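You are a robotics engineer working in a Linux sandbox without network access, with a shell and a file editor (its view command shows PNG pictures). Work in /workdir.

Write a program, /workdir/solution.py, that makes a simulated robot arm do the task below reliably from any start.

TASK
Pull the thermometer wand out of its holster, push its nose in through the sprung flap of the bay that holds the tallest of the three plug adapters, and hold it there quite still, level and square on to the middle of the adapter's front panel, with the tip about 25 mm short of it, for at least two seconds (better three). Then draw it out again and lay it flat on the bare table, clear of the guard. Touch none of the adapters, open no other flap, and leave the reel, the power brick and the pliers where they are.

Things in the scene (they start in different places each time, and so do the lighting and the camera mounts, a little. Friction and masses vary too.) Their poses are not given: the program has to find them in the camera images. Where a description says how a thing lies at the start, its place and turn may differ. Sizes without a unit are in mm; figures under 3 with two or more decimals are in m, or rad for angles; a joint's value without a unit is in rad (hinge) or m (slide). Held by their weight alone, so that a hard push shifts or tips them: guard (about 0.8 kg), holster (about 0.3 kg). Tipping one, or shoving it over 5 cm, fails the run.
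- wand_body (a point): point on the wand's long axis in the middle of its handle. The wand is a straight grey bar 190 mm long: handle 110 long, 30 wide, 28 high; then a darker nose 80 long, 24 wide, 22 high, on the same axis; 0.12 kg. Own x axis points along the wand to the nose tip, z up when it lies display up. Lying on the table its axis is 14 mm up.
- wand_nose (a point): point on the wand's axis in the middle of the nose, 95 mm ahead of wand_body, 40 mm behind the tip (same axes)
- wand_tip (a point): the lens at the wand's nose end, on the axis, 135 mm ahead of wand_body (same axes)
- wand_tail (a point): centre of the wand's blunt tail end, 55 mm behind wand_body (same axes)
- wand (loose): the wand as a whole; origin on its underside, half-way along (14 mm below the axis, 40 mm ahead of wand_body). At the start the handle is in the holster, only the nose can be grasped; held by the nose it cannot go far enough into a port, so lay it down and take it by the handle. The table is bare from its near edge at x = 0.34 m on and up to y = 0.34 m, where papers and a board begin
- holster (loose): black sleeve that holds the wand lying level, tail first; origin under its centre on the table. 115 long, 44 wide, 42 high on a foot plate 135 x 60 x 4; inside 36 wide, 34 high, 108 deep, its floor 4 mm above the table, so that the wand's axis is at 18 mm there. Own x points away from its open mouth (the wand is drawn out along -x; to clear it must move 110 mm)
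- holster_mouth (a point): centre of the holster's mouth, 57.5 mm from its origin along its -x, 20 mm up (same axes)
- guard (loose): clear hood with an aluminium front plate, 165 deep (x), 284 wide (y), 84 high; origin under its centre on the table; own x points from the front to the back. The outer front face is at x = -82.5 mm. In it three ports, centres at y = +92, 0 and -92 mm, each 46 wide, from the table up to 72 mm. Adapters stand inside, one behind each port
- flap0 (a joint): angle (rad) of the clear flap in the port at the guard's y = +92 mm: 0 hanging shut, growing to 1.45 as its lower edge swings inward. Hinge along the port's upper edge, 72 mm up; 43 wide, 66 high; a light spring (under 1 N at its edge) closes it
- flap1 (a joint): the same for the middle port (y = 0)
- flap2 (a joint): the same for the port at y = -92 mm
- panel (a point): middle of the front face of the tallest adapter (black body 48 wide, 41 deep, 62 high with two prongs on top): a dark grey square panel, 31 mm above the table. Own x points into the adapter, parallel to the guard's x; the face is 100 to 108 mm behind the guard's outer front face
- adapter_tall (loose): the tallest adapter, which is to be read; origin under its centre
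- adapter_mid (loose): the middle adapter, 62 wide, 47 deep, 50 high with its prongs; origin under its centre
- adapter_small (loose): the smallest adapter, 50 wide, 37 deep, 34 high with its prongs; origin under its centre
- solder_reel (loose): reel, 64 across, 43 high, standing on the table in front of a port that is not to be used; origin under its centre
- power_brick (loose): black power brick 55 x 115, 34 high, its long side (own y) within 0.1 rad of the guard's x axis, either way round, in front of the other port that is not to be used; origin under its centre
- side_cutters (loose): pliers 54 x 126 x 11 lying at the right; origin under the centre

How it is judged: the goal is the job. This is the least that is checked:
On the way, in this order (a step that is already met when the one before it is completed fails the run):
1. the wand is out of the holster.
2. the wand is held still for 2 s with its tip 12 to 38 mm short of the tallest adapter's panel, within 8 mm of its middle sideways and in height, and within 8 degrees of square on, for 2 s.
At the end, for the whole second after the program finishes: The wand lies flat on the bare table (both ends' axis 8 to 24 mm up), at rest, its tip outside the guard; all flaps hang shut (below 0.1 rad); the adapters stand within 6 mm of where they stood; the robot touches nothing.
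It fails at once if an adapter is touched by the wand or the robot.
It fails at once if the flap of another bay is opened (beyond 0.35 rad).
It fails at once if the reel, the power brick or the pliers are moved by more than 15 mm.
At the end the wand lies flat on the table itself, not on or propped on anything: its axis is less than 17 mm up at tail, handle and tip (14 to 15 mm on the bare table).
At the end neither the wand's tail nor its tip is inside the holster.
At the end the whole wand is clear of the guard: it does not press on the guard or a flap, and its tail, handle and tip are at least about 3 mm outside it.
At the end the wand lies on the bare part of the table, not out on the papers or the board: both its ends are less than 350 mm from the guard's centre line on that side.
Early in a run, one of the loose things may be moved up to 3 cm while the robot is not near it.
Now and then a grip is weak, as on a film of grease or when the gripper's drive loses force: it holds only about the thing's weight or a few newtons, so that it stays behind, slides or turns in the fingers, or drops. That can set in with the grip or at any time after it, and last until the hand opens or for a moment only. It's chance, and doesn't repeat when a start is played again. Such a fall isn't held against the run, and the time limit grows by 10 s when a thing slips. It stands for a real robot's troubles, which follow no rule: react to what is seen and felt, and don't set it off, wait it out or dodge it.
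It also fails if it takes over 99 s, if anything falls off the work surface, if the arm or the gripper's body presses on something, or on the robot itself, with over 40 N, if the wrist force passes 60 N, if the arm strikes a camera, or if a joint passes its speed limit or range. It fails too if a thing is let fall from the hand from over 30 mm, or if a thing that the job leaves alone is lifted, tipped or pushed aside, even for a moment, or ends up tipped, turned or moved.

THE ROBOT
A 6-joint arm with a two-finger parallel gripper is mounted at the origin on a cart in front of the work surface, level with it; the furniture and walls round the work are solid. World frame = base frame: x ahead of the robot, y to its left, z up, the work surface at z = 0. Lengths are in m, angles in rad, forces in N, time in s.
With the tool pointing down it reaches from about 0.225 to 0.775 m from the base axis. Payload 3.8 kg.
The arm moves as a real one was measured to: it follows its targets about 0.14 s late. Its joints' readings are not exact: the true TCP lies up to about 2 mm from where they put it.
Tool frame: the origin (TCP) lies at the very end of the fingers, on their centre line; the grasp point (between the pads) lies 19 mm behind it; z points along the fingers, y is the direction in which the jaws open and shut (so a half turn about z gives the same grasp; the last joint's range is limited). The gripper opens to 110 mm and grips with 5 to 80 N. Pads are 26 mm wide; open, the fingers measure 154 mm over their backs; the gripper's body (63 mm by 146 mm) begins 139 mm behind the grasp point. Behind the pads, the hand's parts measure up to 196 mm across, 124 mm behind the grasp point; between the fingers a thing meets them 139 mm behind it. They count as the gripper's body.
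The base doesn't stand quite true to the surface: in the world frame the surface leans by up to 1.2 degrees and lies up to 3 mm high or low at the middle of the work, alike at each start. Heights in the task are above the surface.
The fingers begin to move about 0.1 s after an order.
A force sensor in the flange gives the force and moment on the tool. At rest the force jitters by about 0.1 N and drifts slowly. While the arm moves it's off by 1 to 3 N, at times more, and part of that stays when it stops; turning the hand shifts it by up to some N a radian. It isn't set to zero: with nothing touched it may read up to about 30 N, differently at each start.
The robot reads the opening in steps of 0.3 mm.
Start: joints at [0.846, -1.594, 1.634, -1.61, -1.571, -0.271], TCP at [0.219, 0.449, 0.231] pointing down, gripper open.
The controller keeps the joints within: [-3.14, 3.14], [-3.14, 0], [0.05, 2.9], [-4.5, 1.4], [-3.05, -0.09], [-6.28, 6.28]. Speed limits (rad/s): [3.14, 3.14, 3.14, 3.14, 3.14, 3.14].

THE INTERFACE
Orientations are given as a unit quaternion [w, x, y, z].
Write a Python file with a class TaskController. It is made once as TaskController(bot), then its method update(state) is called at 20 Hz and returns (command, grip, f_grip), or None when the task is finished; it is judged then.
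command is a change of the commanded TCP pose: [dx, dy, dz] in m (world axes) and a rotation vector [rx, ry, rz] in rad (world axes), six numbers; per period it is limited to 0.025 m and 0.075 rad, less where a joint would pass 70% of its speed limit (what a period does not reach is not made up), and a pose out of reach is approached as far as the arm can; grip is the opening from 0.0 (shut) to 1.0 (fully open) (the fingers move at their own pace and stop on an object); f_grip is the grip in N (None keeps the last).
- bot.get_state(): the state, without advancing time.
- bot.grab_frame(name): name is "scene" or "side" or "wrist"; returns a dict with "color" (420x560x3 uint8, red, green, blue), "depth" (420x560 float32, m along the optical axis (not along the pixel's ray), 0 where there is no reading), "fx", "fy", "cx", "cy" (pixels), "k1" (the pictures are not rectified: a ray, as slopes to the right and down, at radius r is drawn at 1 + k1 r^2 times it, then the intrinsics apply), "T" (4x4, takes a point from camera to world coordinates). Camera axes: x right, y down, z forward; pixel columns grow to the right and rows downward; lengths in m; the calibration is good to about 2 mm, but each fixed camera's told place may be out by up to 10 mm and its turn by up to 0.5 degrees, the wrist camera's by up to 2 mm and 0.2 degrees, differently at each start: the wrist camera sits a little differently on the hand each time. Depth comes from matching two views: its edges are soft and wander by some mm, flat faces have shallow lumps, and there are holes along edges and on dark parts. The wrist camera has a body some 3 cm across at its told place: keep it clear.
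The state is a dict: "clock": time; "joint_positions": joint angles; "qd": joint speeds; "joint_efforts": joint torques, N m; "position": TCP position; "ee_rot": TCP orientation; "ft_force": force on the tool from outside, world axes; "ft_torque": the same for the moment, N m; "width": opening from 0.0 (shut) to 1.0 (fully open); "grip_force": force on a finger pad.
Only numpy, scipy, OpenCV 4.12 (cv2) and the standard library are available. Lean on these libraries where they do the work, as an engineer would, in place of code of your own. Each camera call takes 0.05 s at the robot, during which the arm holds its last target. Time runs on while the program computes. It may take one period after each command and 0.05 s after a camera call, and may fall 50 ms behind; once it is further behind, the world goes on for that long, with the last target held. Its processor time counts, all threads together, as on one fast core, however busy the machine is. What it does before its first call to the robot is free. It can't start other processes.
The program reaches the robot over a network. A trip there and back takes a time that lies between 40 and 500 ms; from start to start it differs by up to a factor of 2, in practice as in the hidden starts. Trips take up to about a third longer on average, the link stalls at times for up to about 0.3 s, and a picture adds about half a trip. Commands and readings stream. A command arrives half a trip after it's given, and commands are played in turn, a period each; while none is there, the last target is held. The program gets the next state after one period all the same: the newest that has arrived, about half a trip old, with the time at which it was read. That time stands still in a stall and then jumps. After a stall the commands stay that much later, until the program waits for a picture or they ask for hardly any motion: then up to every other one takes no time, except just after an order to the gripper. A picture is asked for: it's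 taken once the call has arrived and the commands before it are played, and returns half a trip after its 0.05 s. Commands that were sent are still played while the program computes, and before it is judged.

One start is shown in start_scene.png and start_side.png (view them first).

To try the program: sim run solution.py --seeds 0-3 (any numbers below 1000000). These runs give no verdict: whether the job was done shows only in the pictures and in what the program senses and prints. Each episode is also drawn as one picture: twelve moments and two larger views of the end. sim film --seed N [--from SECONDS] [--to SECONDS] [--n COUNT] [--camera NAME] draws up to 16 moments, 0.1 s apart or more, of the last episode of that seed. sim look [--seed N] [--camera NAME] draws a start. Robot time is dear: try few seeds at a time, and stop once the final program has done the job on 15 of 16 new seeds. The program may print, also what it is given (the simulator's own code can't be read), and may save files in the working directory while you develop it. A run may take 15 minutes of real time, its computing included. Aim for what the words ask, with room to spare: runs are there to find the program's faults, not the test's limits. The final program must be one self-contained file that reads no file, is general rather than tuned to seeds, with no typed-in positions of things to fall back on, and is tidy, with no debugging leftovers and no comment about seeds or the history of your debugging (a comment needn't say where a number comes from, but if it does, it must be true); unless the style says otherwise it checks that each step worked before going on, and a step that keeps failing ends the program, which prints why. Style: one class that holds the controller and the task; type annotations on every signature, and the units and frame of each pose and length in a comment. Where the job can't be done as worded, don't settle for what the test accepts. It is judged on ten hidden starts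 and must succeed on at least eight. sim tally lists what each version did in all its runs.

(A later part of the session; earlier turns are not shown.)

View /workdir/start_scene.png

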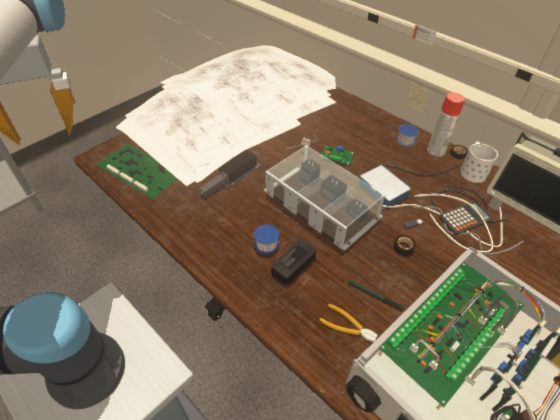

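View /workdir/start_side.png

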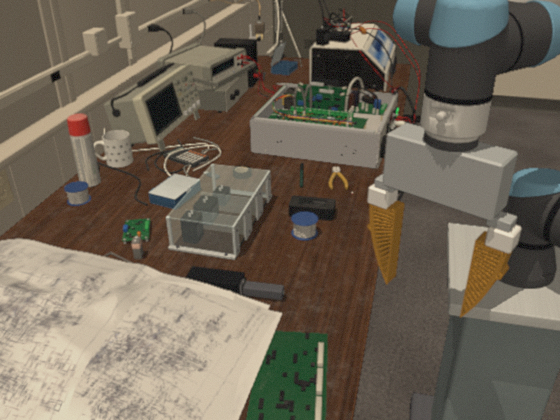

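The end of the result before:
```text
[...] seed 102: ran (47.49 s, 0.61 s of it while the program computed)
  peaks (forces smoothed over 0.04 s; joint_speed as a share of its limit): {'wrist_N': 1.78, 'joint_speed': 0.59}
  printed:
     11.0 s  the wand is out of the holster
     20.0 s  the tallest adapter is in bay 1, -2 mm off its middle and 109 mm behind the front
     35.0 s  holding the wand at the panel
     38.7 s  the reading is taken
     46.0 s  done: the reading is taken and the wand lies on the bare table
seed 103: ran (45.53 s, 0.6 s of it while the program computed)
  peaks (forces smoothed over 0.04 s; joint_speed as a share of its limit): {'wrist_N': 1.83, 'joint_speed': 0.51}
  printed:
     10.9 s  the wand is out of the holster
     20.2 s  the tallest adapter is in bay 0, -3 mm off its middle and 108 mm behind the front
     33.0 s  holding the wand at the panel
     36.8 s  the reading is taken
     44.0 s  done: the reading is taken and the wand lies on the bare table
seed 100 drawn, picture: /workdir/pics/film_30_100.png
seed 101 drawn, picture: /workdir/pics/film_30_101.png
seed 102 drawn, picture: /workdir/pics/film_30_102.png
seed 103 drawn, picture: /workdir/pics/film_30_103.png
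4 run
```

```bash
cd /workdir; sim run solution.py --seeds 104-109; sim tally | tail -2
```

View /workdir/pics/film_30_102.png

```text
seed 104: ran (48.83 s, 0.67 s of it while the program computed)
  peaks (forces smoothed over 0.04 s; joint_speed as a share of its limit): {'wrist_N': 2.13, 'joint_speed': 0.56}
  printed:
     11.3 s  the wand is out of the holster
     20.8 s  the tallest adapter is in bay 1, 1 mm off its middle and 106 mm behind the front
     36.4 s  holding the wand at the panel
     40.2 s  the reading is taken
     47.2 s  done: the reading is taken and the wand lies on the bare table
seed 105: ran (49.51 s, 0.53 s of it while the program computed)
  peaks (forces smoothed over 0.04 s; joint_speed as a share of its limit): {'wrist_N': 2.17, 'joint_speed': 0.61}
  printed:
     10.7 s  the wand is out of the holster
     21.5 s  the tallest adapter is in bay 2, -1 mm off its middle and 105 mm behind the front
     37.2 s  holding the wand at the panel
     40.9 s  the reading is taken
     48.0 s  done: the reading is taken and the wand lies on the bare table
seed 106: ran (46.59 s, 0.59 s of it while the program computed)
  peaks (forces smoothed over 0.04 s; joint_speed as a share of its limit): {'wrist_N': 2.74, 'joint_speed': 0.53}
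  printed:
     11.2 s  the wand is out of the holster
     20.3 s  the tallest adapter is in bay 1, -3 mm off its middle and 105 mm behind the front
     34.8 s  holding the wand at the panel
     38.5 s  the reading is taken
     45.1 s  done: the reading is taken and the wand lies on the bare table
seed 107: ran (46.56 s, 0.68 s of it while the program computed)
  peaks (forces smoothed over 0.04 s; joint_speed as a share of its limit): {'wrist_N': 1.88, 'joint_speed': 0.57}
  printed:
     10.9 s  the wand is out of the holster
     21.6 s  the tallest adapter is in bay 0, -4 mm off its middle and 106 mm behind the front
     34.6 s  holding the wand at the panel
     38.3 s  the reading is taken
     45.0 s  done: the reading is taken and the wand lies on the bare table
seed 108: ran (56.59 s, 0.9 s of it while the program computed)
  peaks (forces smoothed over 0.04 s; joint_speed as a share of its limit): {'wrist_N': 1.84, 'joint_speed': 0.53}
  printed:
     10.8 s  the wand is out of the holster
     21.0 s  the tallest adapter is in bay 0, -3 mm off its middle and 104 mm behind the front
     31.0 s  step failed: the grip has weakened to 36 N
     36.8 s  the tallest adapter is in bay 0, -3 mm off its middle and 104 mm behind the front
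     45.0 s  holding the wand at the panel
     48.7 s  the reading is taken
     55.1 s  done: the reading is taken and the wand lies on the bare table
seed 109: ran (44.84 s, 0.61 s of it while the program computed)
  peaks (forces smoothed over 0.04 s; joint_speed as a share of its limit): {'wrist_N': 2.97, 'joint_speed': 0.57}
  printed:
     10.8 s  the wand is out of the holster
     19.6 s  the tallest adapter is in bay 0, -1 mm off its middle and 106 mm behind the front
     32.3 s  holding the wand at the panel
     36.0 s  the reading is taken
     43.3 s  done: the reading is taken and the wand lies on the bare table
seed 104 drawn, picture: /workdir/pics/film_36_104.png
seed 105 drawn, picture: /workdir/pics/film_36_105.png
seed 106 drawn, picture: /workdir/pics/film_36_106.png
seed 107 drawn, picture: /workdir/pics/film_36_107.png
seed 108 drawn, picture: /workdir/pics/film_36_108.png
seed 109 drawn, picture: /workdir/pics/film_36_109.png
6 run
version 12, dev/f_flight.py: 3 runs, on seeds 3,8,17; peak wrist force 2 N, highest fall 12 mm, largest shift of a thing to be left alone 0 mm
version 13, solution.py as it stands: 10 runs, on seeds 100-109; peak wrist force 3 N, highest fall 0 mm, largest shift of a thing to be left alone 0 mm
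```

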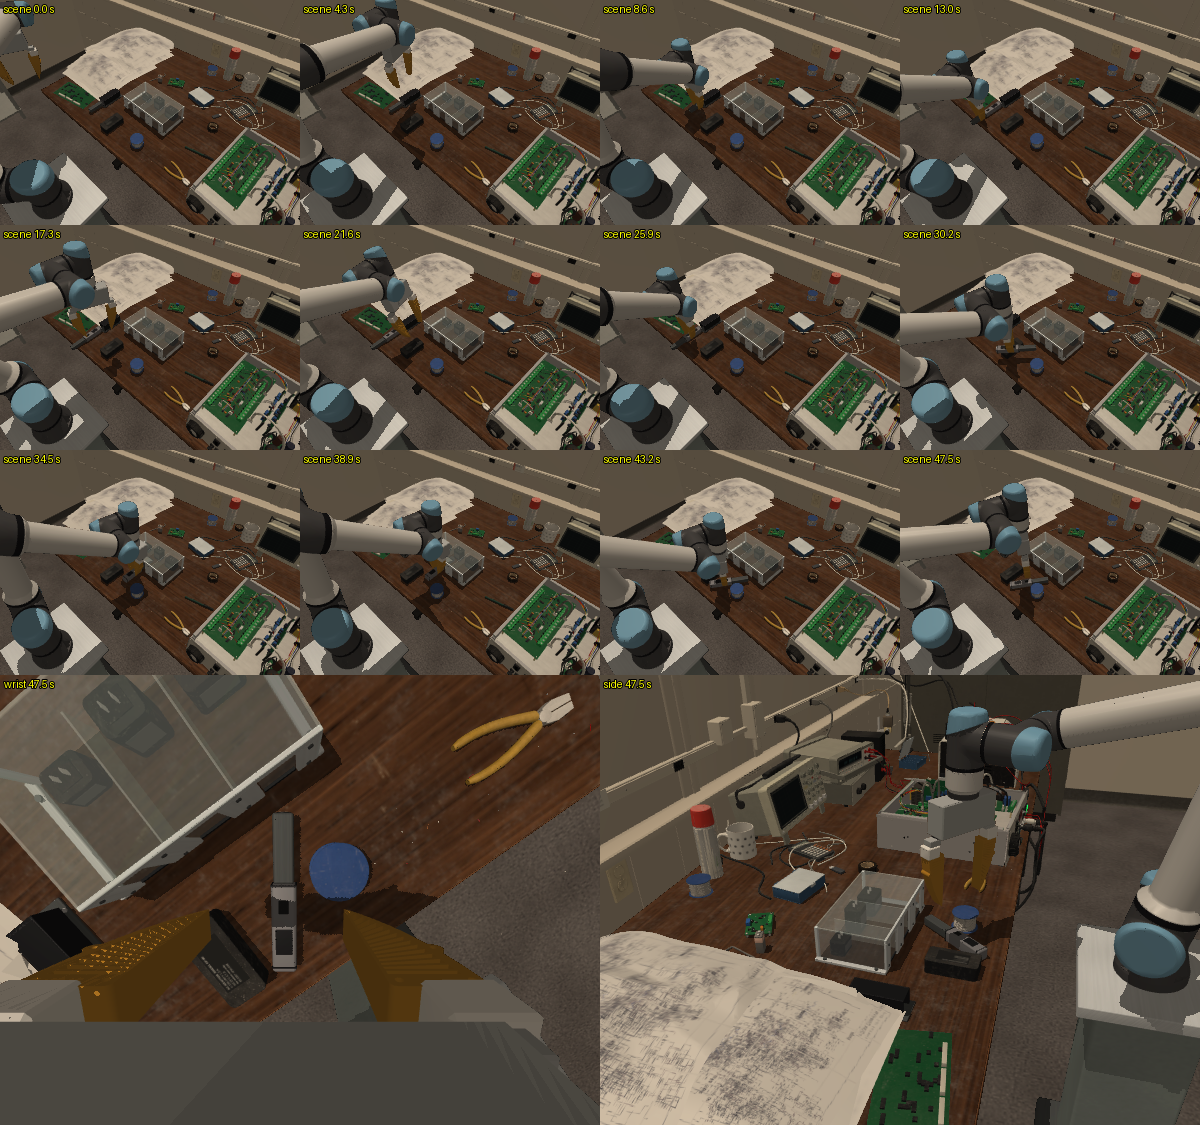

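```bash
cd /workdir; sim run solution.py --seeds 110-115; sim tally | tail -1; python3 -c "
import cv2,numpy as np,glob
i=[cv2.resize(cv2.imread(sorted(glob.glob(f'pics/film_*_{s}.png'))[-1])[675:1035,:600],None,fx=.8,fy=.8) for s in range(100,116)]
cv2.imwrite('dev/l.png',np.vstack([np.hstack(i[k:k+4]) for k in range(0,16,4)]))"; grep -n -i "dbg\|seed\|open(" solution.py
```

View /workdir/dev/l.png

```text
seed 110: ran (61.18 s, 0.62 s of it while the program computed)
  peaks (forces smoothed over 0.04 s; joint_speed as a share of its limit): {'wrist_N': 1.98, 'joint_speed': 0.5}
  printed:
     10.9 s  step failed: the wand has slipped 9 mm in the hand
     18.5 s  the tallest adapter is in bay 1, -1 mm off its middle and 103 mm behind the front
     25.6 s  step failed: the wand has left the fingers
     32.3 s  the tallest adapter is in bay 1, -1 mm off its middle and 103 mm behind the front
     46.8 s  holding the wand at the panel
     50.5 s  the reading is taken
     55.5 s  step failed: the wand has slipped 18 mm in the hand
     59.7 s  done: the reading is taken and the wand lies on the bare table
seed 111: ran (50.71 s, 0.69 s of it while the program computed)
  peaks (forces smoothed over 0.04 s; joint_speed as a share of its limit): {'wrist_N': 1.87, 'joint_speed': 0.61}
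  printed:
     11.2 s  the wand is out of the holster
     21.7 s  the tallest adapter is in bay 2, 0 mm off its middle and 103 mm behind the front
     38.4 s  holding the wand at the panel
     42.2 s  the reading is taken
     49.2 s  done: the reading is taken and the wand lies on the bare table
seed 112: ran (66.62 s, 0.6 s of it while the program computed)
  peaks (forces smoothed over 0.04 s; joint_speed as a share of its limit): {'wrist_N': 26.71, 'joint_speed': 0.56}
  printed:
     10.4 s  step failed: the hand met 12 N
     10.5 s  letting go early: the hand met 13 N
     17.6 s  the tallest adapter is in bay 1, 1 mm off its middle and 105 mm behind the front
     28.6 s  step failed: the wand has slipped 7 mm in the hand
     35.4 s  the tallest adapter is in bay 1, 1 mm off its middle and 105 mm behind the front
     41.2 s  step failed: the wand is not to be seen in the fingers
     41.7 s  letting go early: the hand met 14 N
     46.6 s  the tallest adapter is in bay 1, 1 mm off its middle and 105 mm behind the front
     54.9 s  holding the wand at the panel
     58.6 s  the reading is taken
     65.1 s  done: the reading is taken and the wand lies on the bare table
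seed 113: ran (49.46 s, 0.64 s of it while the program computed)
  peaks (forces smoothed over 0.04 s; joint_speed as a share of its limit): {'wrist_N': 2.23, 'joint_speed': 0.57}
  printed:
     10.8 s  the wand is out of the holster
     21.1 s  the tallest adapter is in bay 2, -2 mm off its middle and 104 mm behind the front
     37.7 s  holding the wand at the panel
     41.4 s  the reading is taken
     48.0 s  done: the reading is taken and the wand lies on the bare table
seed 114: ran (49.63 s, 0.55 s of it while the program computed)
  peaks (forces smoothed over 0.04 s; joint_speed as a share of its limit): {'wrist_N': 2.2, 'joint_speed': 0.5}
  printed:
     11.2 s  the wand is out of the holster
     21.8 s  the tallest adapter is in bay 1, -3 mm off its middle and 108 mm behind the front
     37.5 s  holding the wand at the panel
     41.3 s  the reading is taken
     48.1 s  done: the reading is taken and the wand lies on the bare table
seed 115: ran (47.94 s, 0.61 s of it while the program computed)
  peaks (forces smoothed over 0.04 s; joint_speed as a share of its limit): {'wrist_N': 2.66, 'joint_speed': 0.45}
  printed:
     10.9 s  the wand is out of the holster
     21.2 s  the tallest adapter is in bay 2, -2 mm off its middle and 106 mm behind the front
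     36.3 s  holding the wand at the panel
     40.0 s  the reading is taken
     46.5 s  done: the reading is taken and the wand lies on the bare table
seed 110 drawn, picture: /workdir/pics/film_42_110.png
seed 111 drawn, picture: /workdir/pics/film_42_111.png
seed 112 drawn, picture: /workdir/pics/film_42_112.png
seed 113 drawn, picture: /workdir/pics/film_42_113.png
seed 114 drawn, picture: /workdir/pics/film_42_114.png
seed 115 drawn, picture: /workdir/pics/film_42_115.png
6 run
version 13, solution.py as it stands: 16 runs, on seeds 100-115; peak wrist force 27 N, highest fall 1 mm, largest shift of a thing to be left alone 0 mm
```

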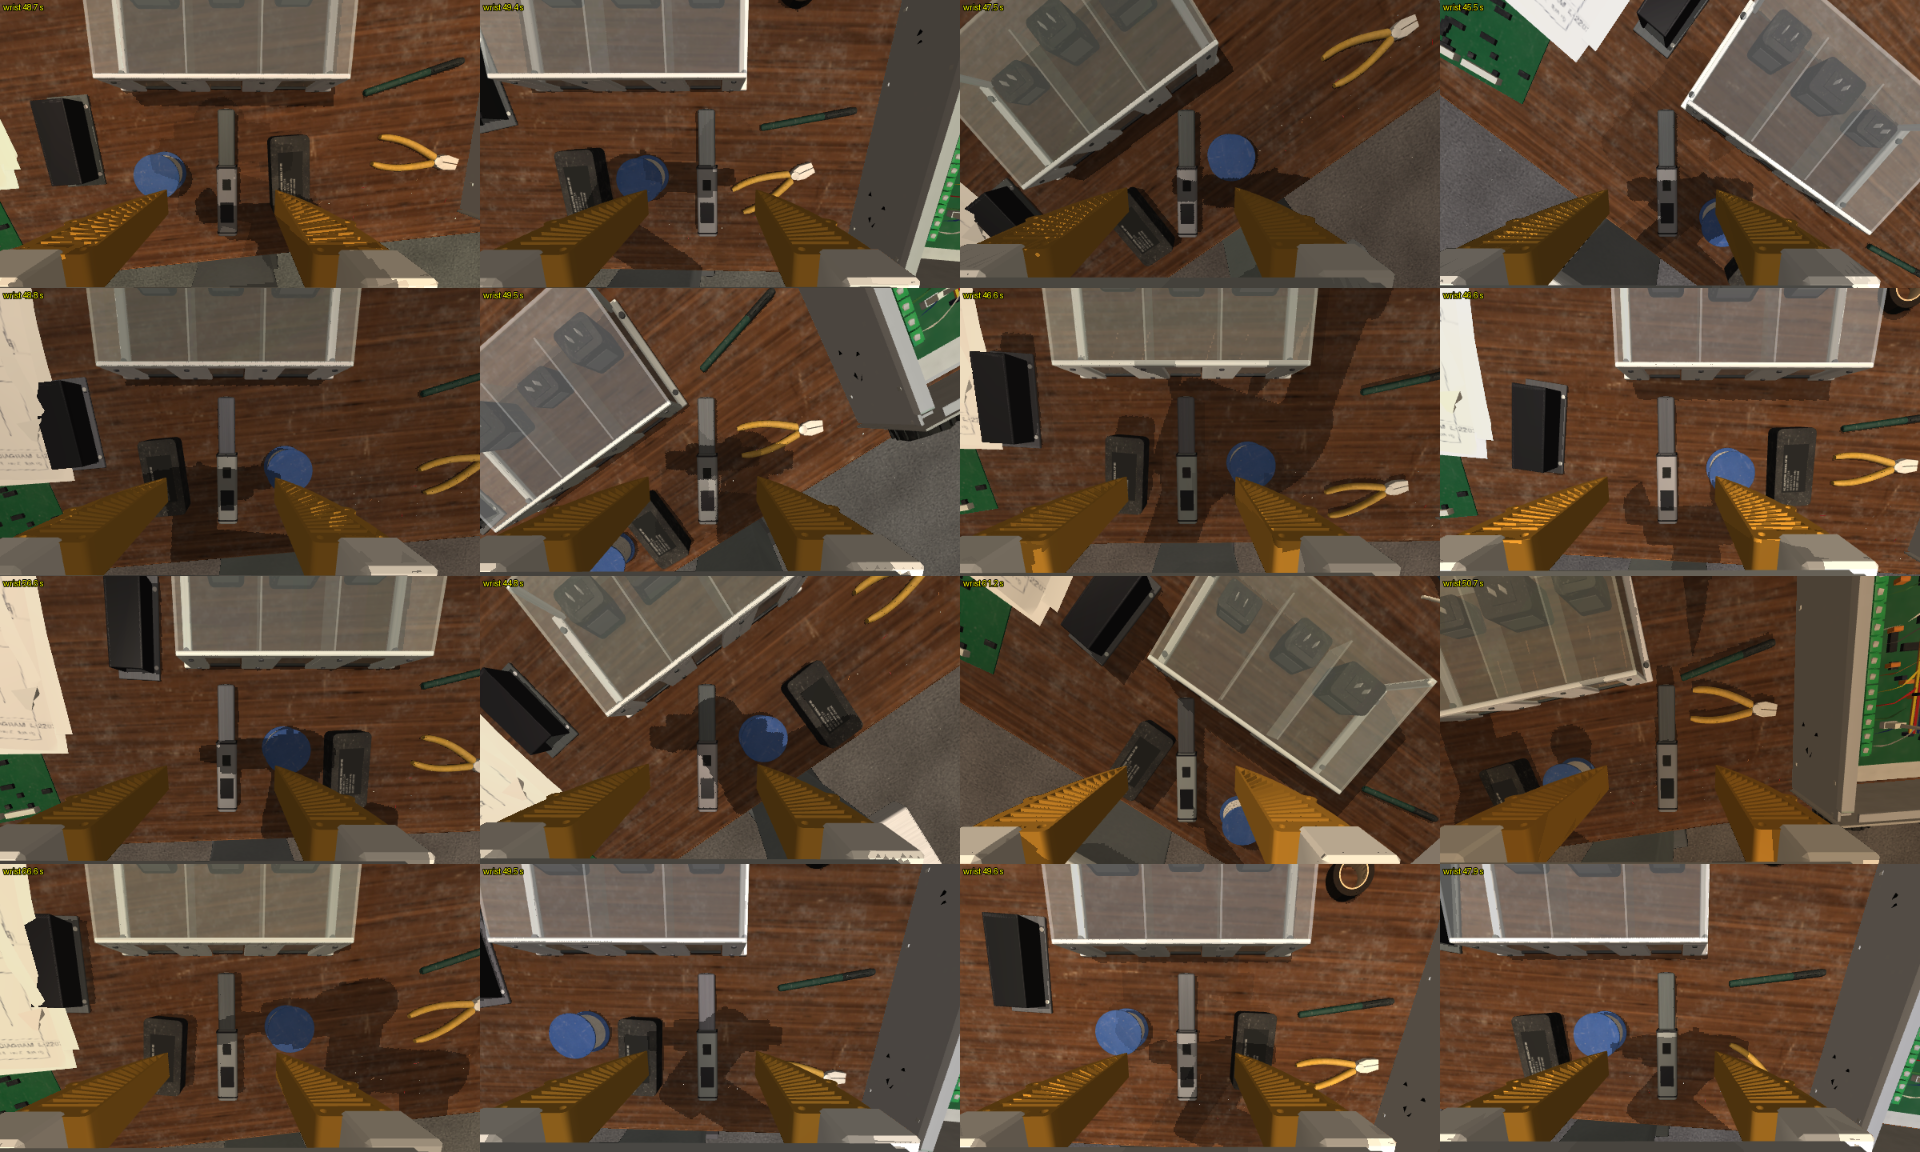

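```bash
cd /workdir; sim film --seed 112 --from 8.5 --to 13 --n 8 --camera wrist; sim film --seed 112 --from 26.5 --to 42.5 --n 16 --camera wrist; sim film --seed 110 --from 52 --to 61 --n 8 --camera wrist; ls -t pics | head -3
```

```text
picture: /workdir/pics/part_2_112.png
picture: /workdir/pics/part_3_112.png
picture: /workdir/pics/part_4_110.png
part_4_110.png
part_3_112.png
part_2_112.png
```

View /workdir/pics/part_2_112.png

View /workdir/pics/part_3_112.png

View /workdir/pics/part_4_110.png

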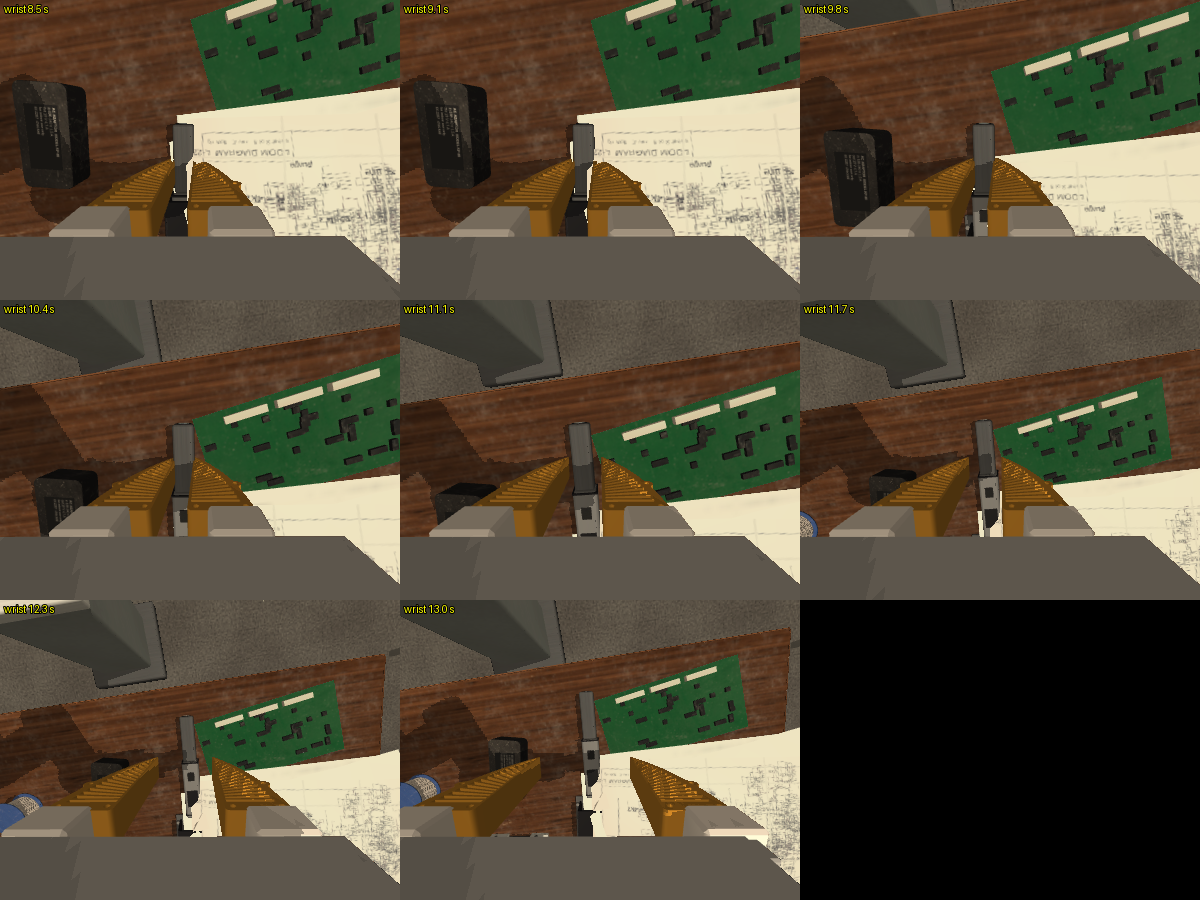

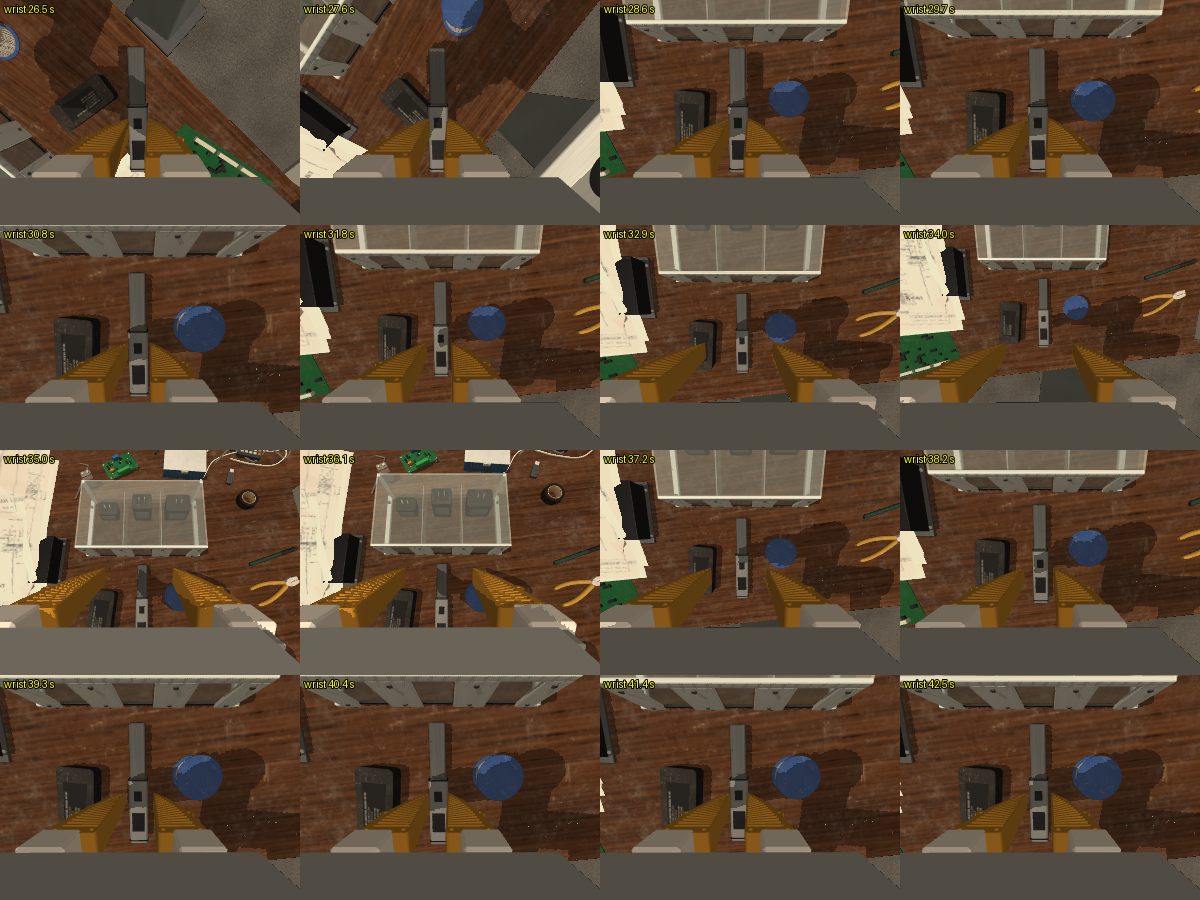

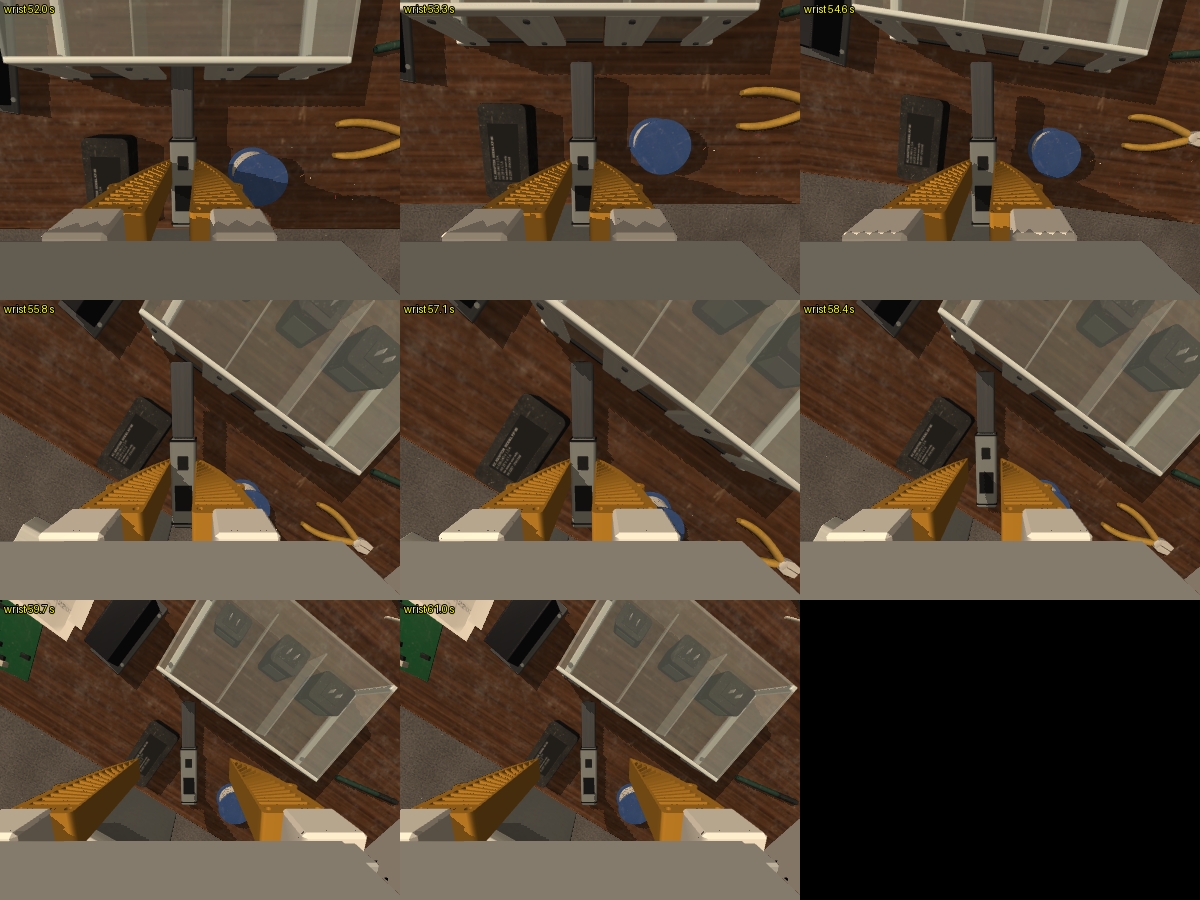

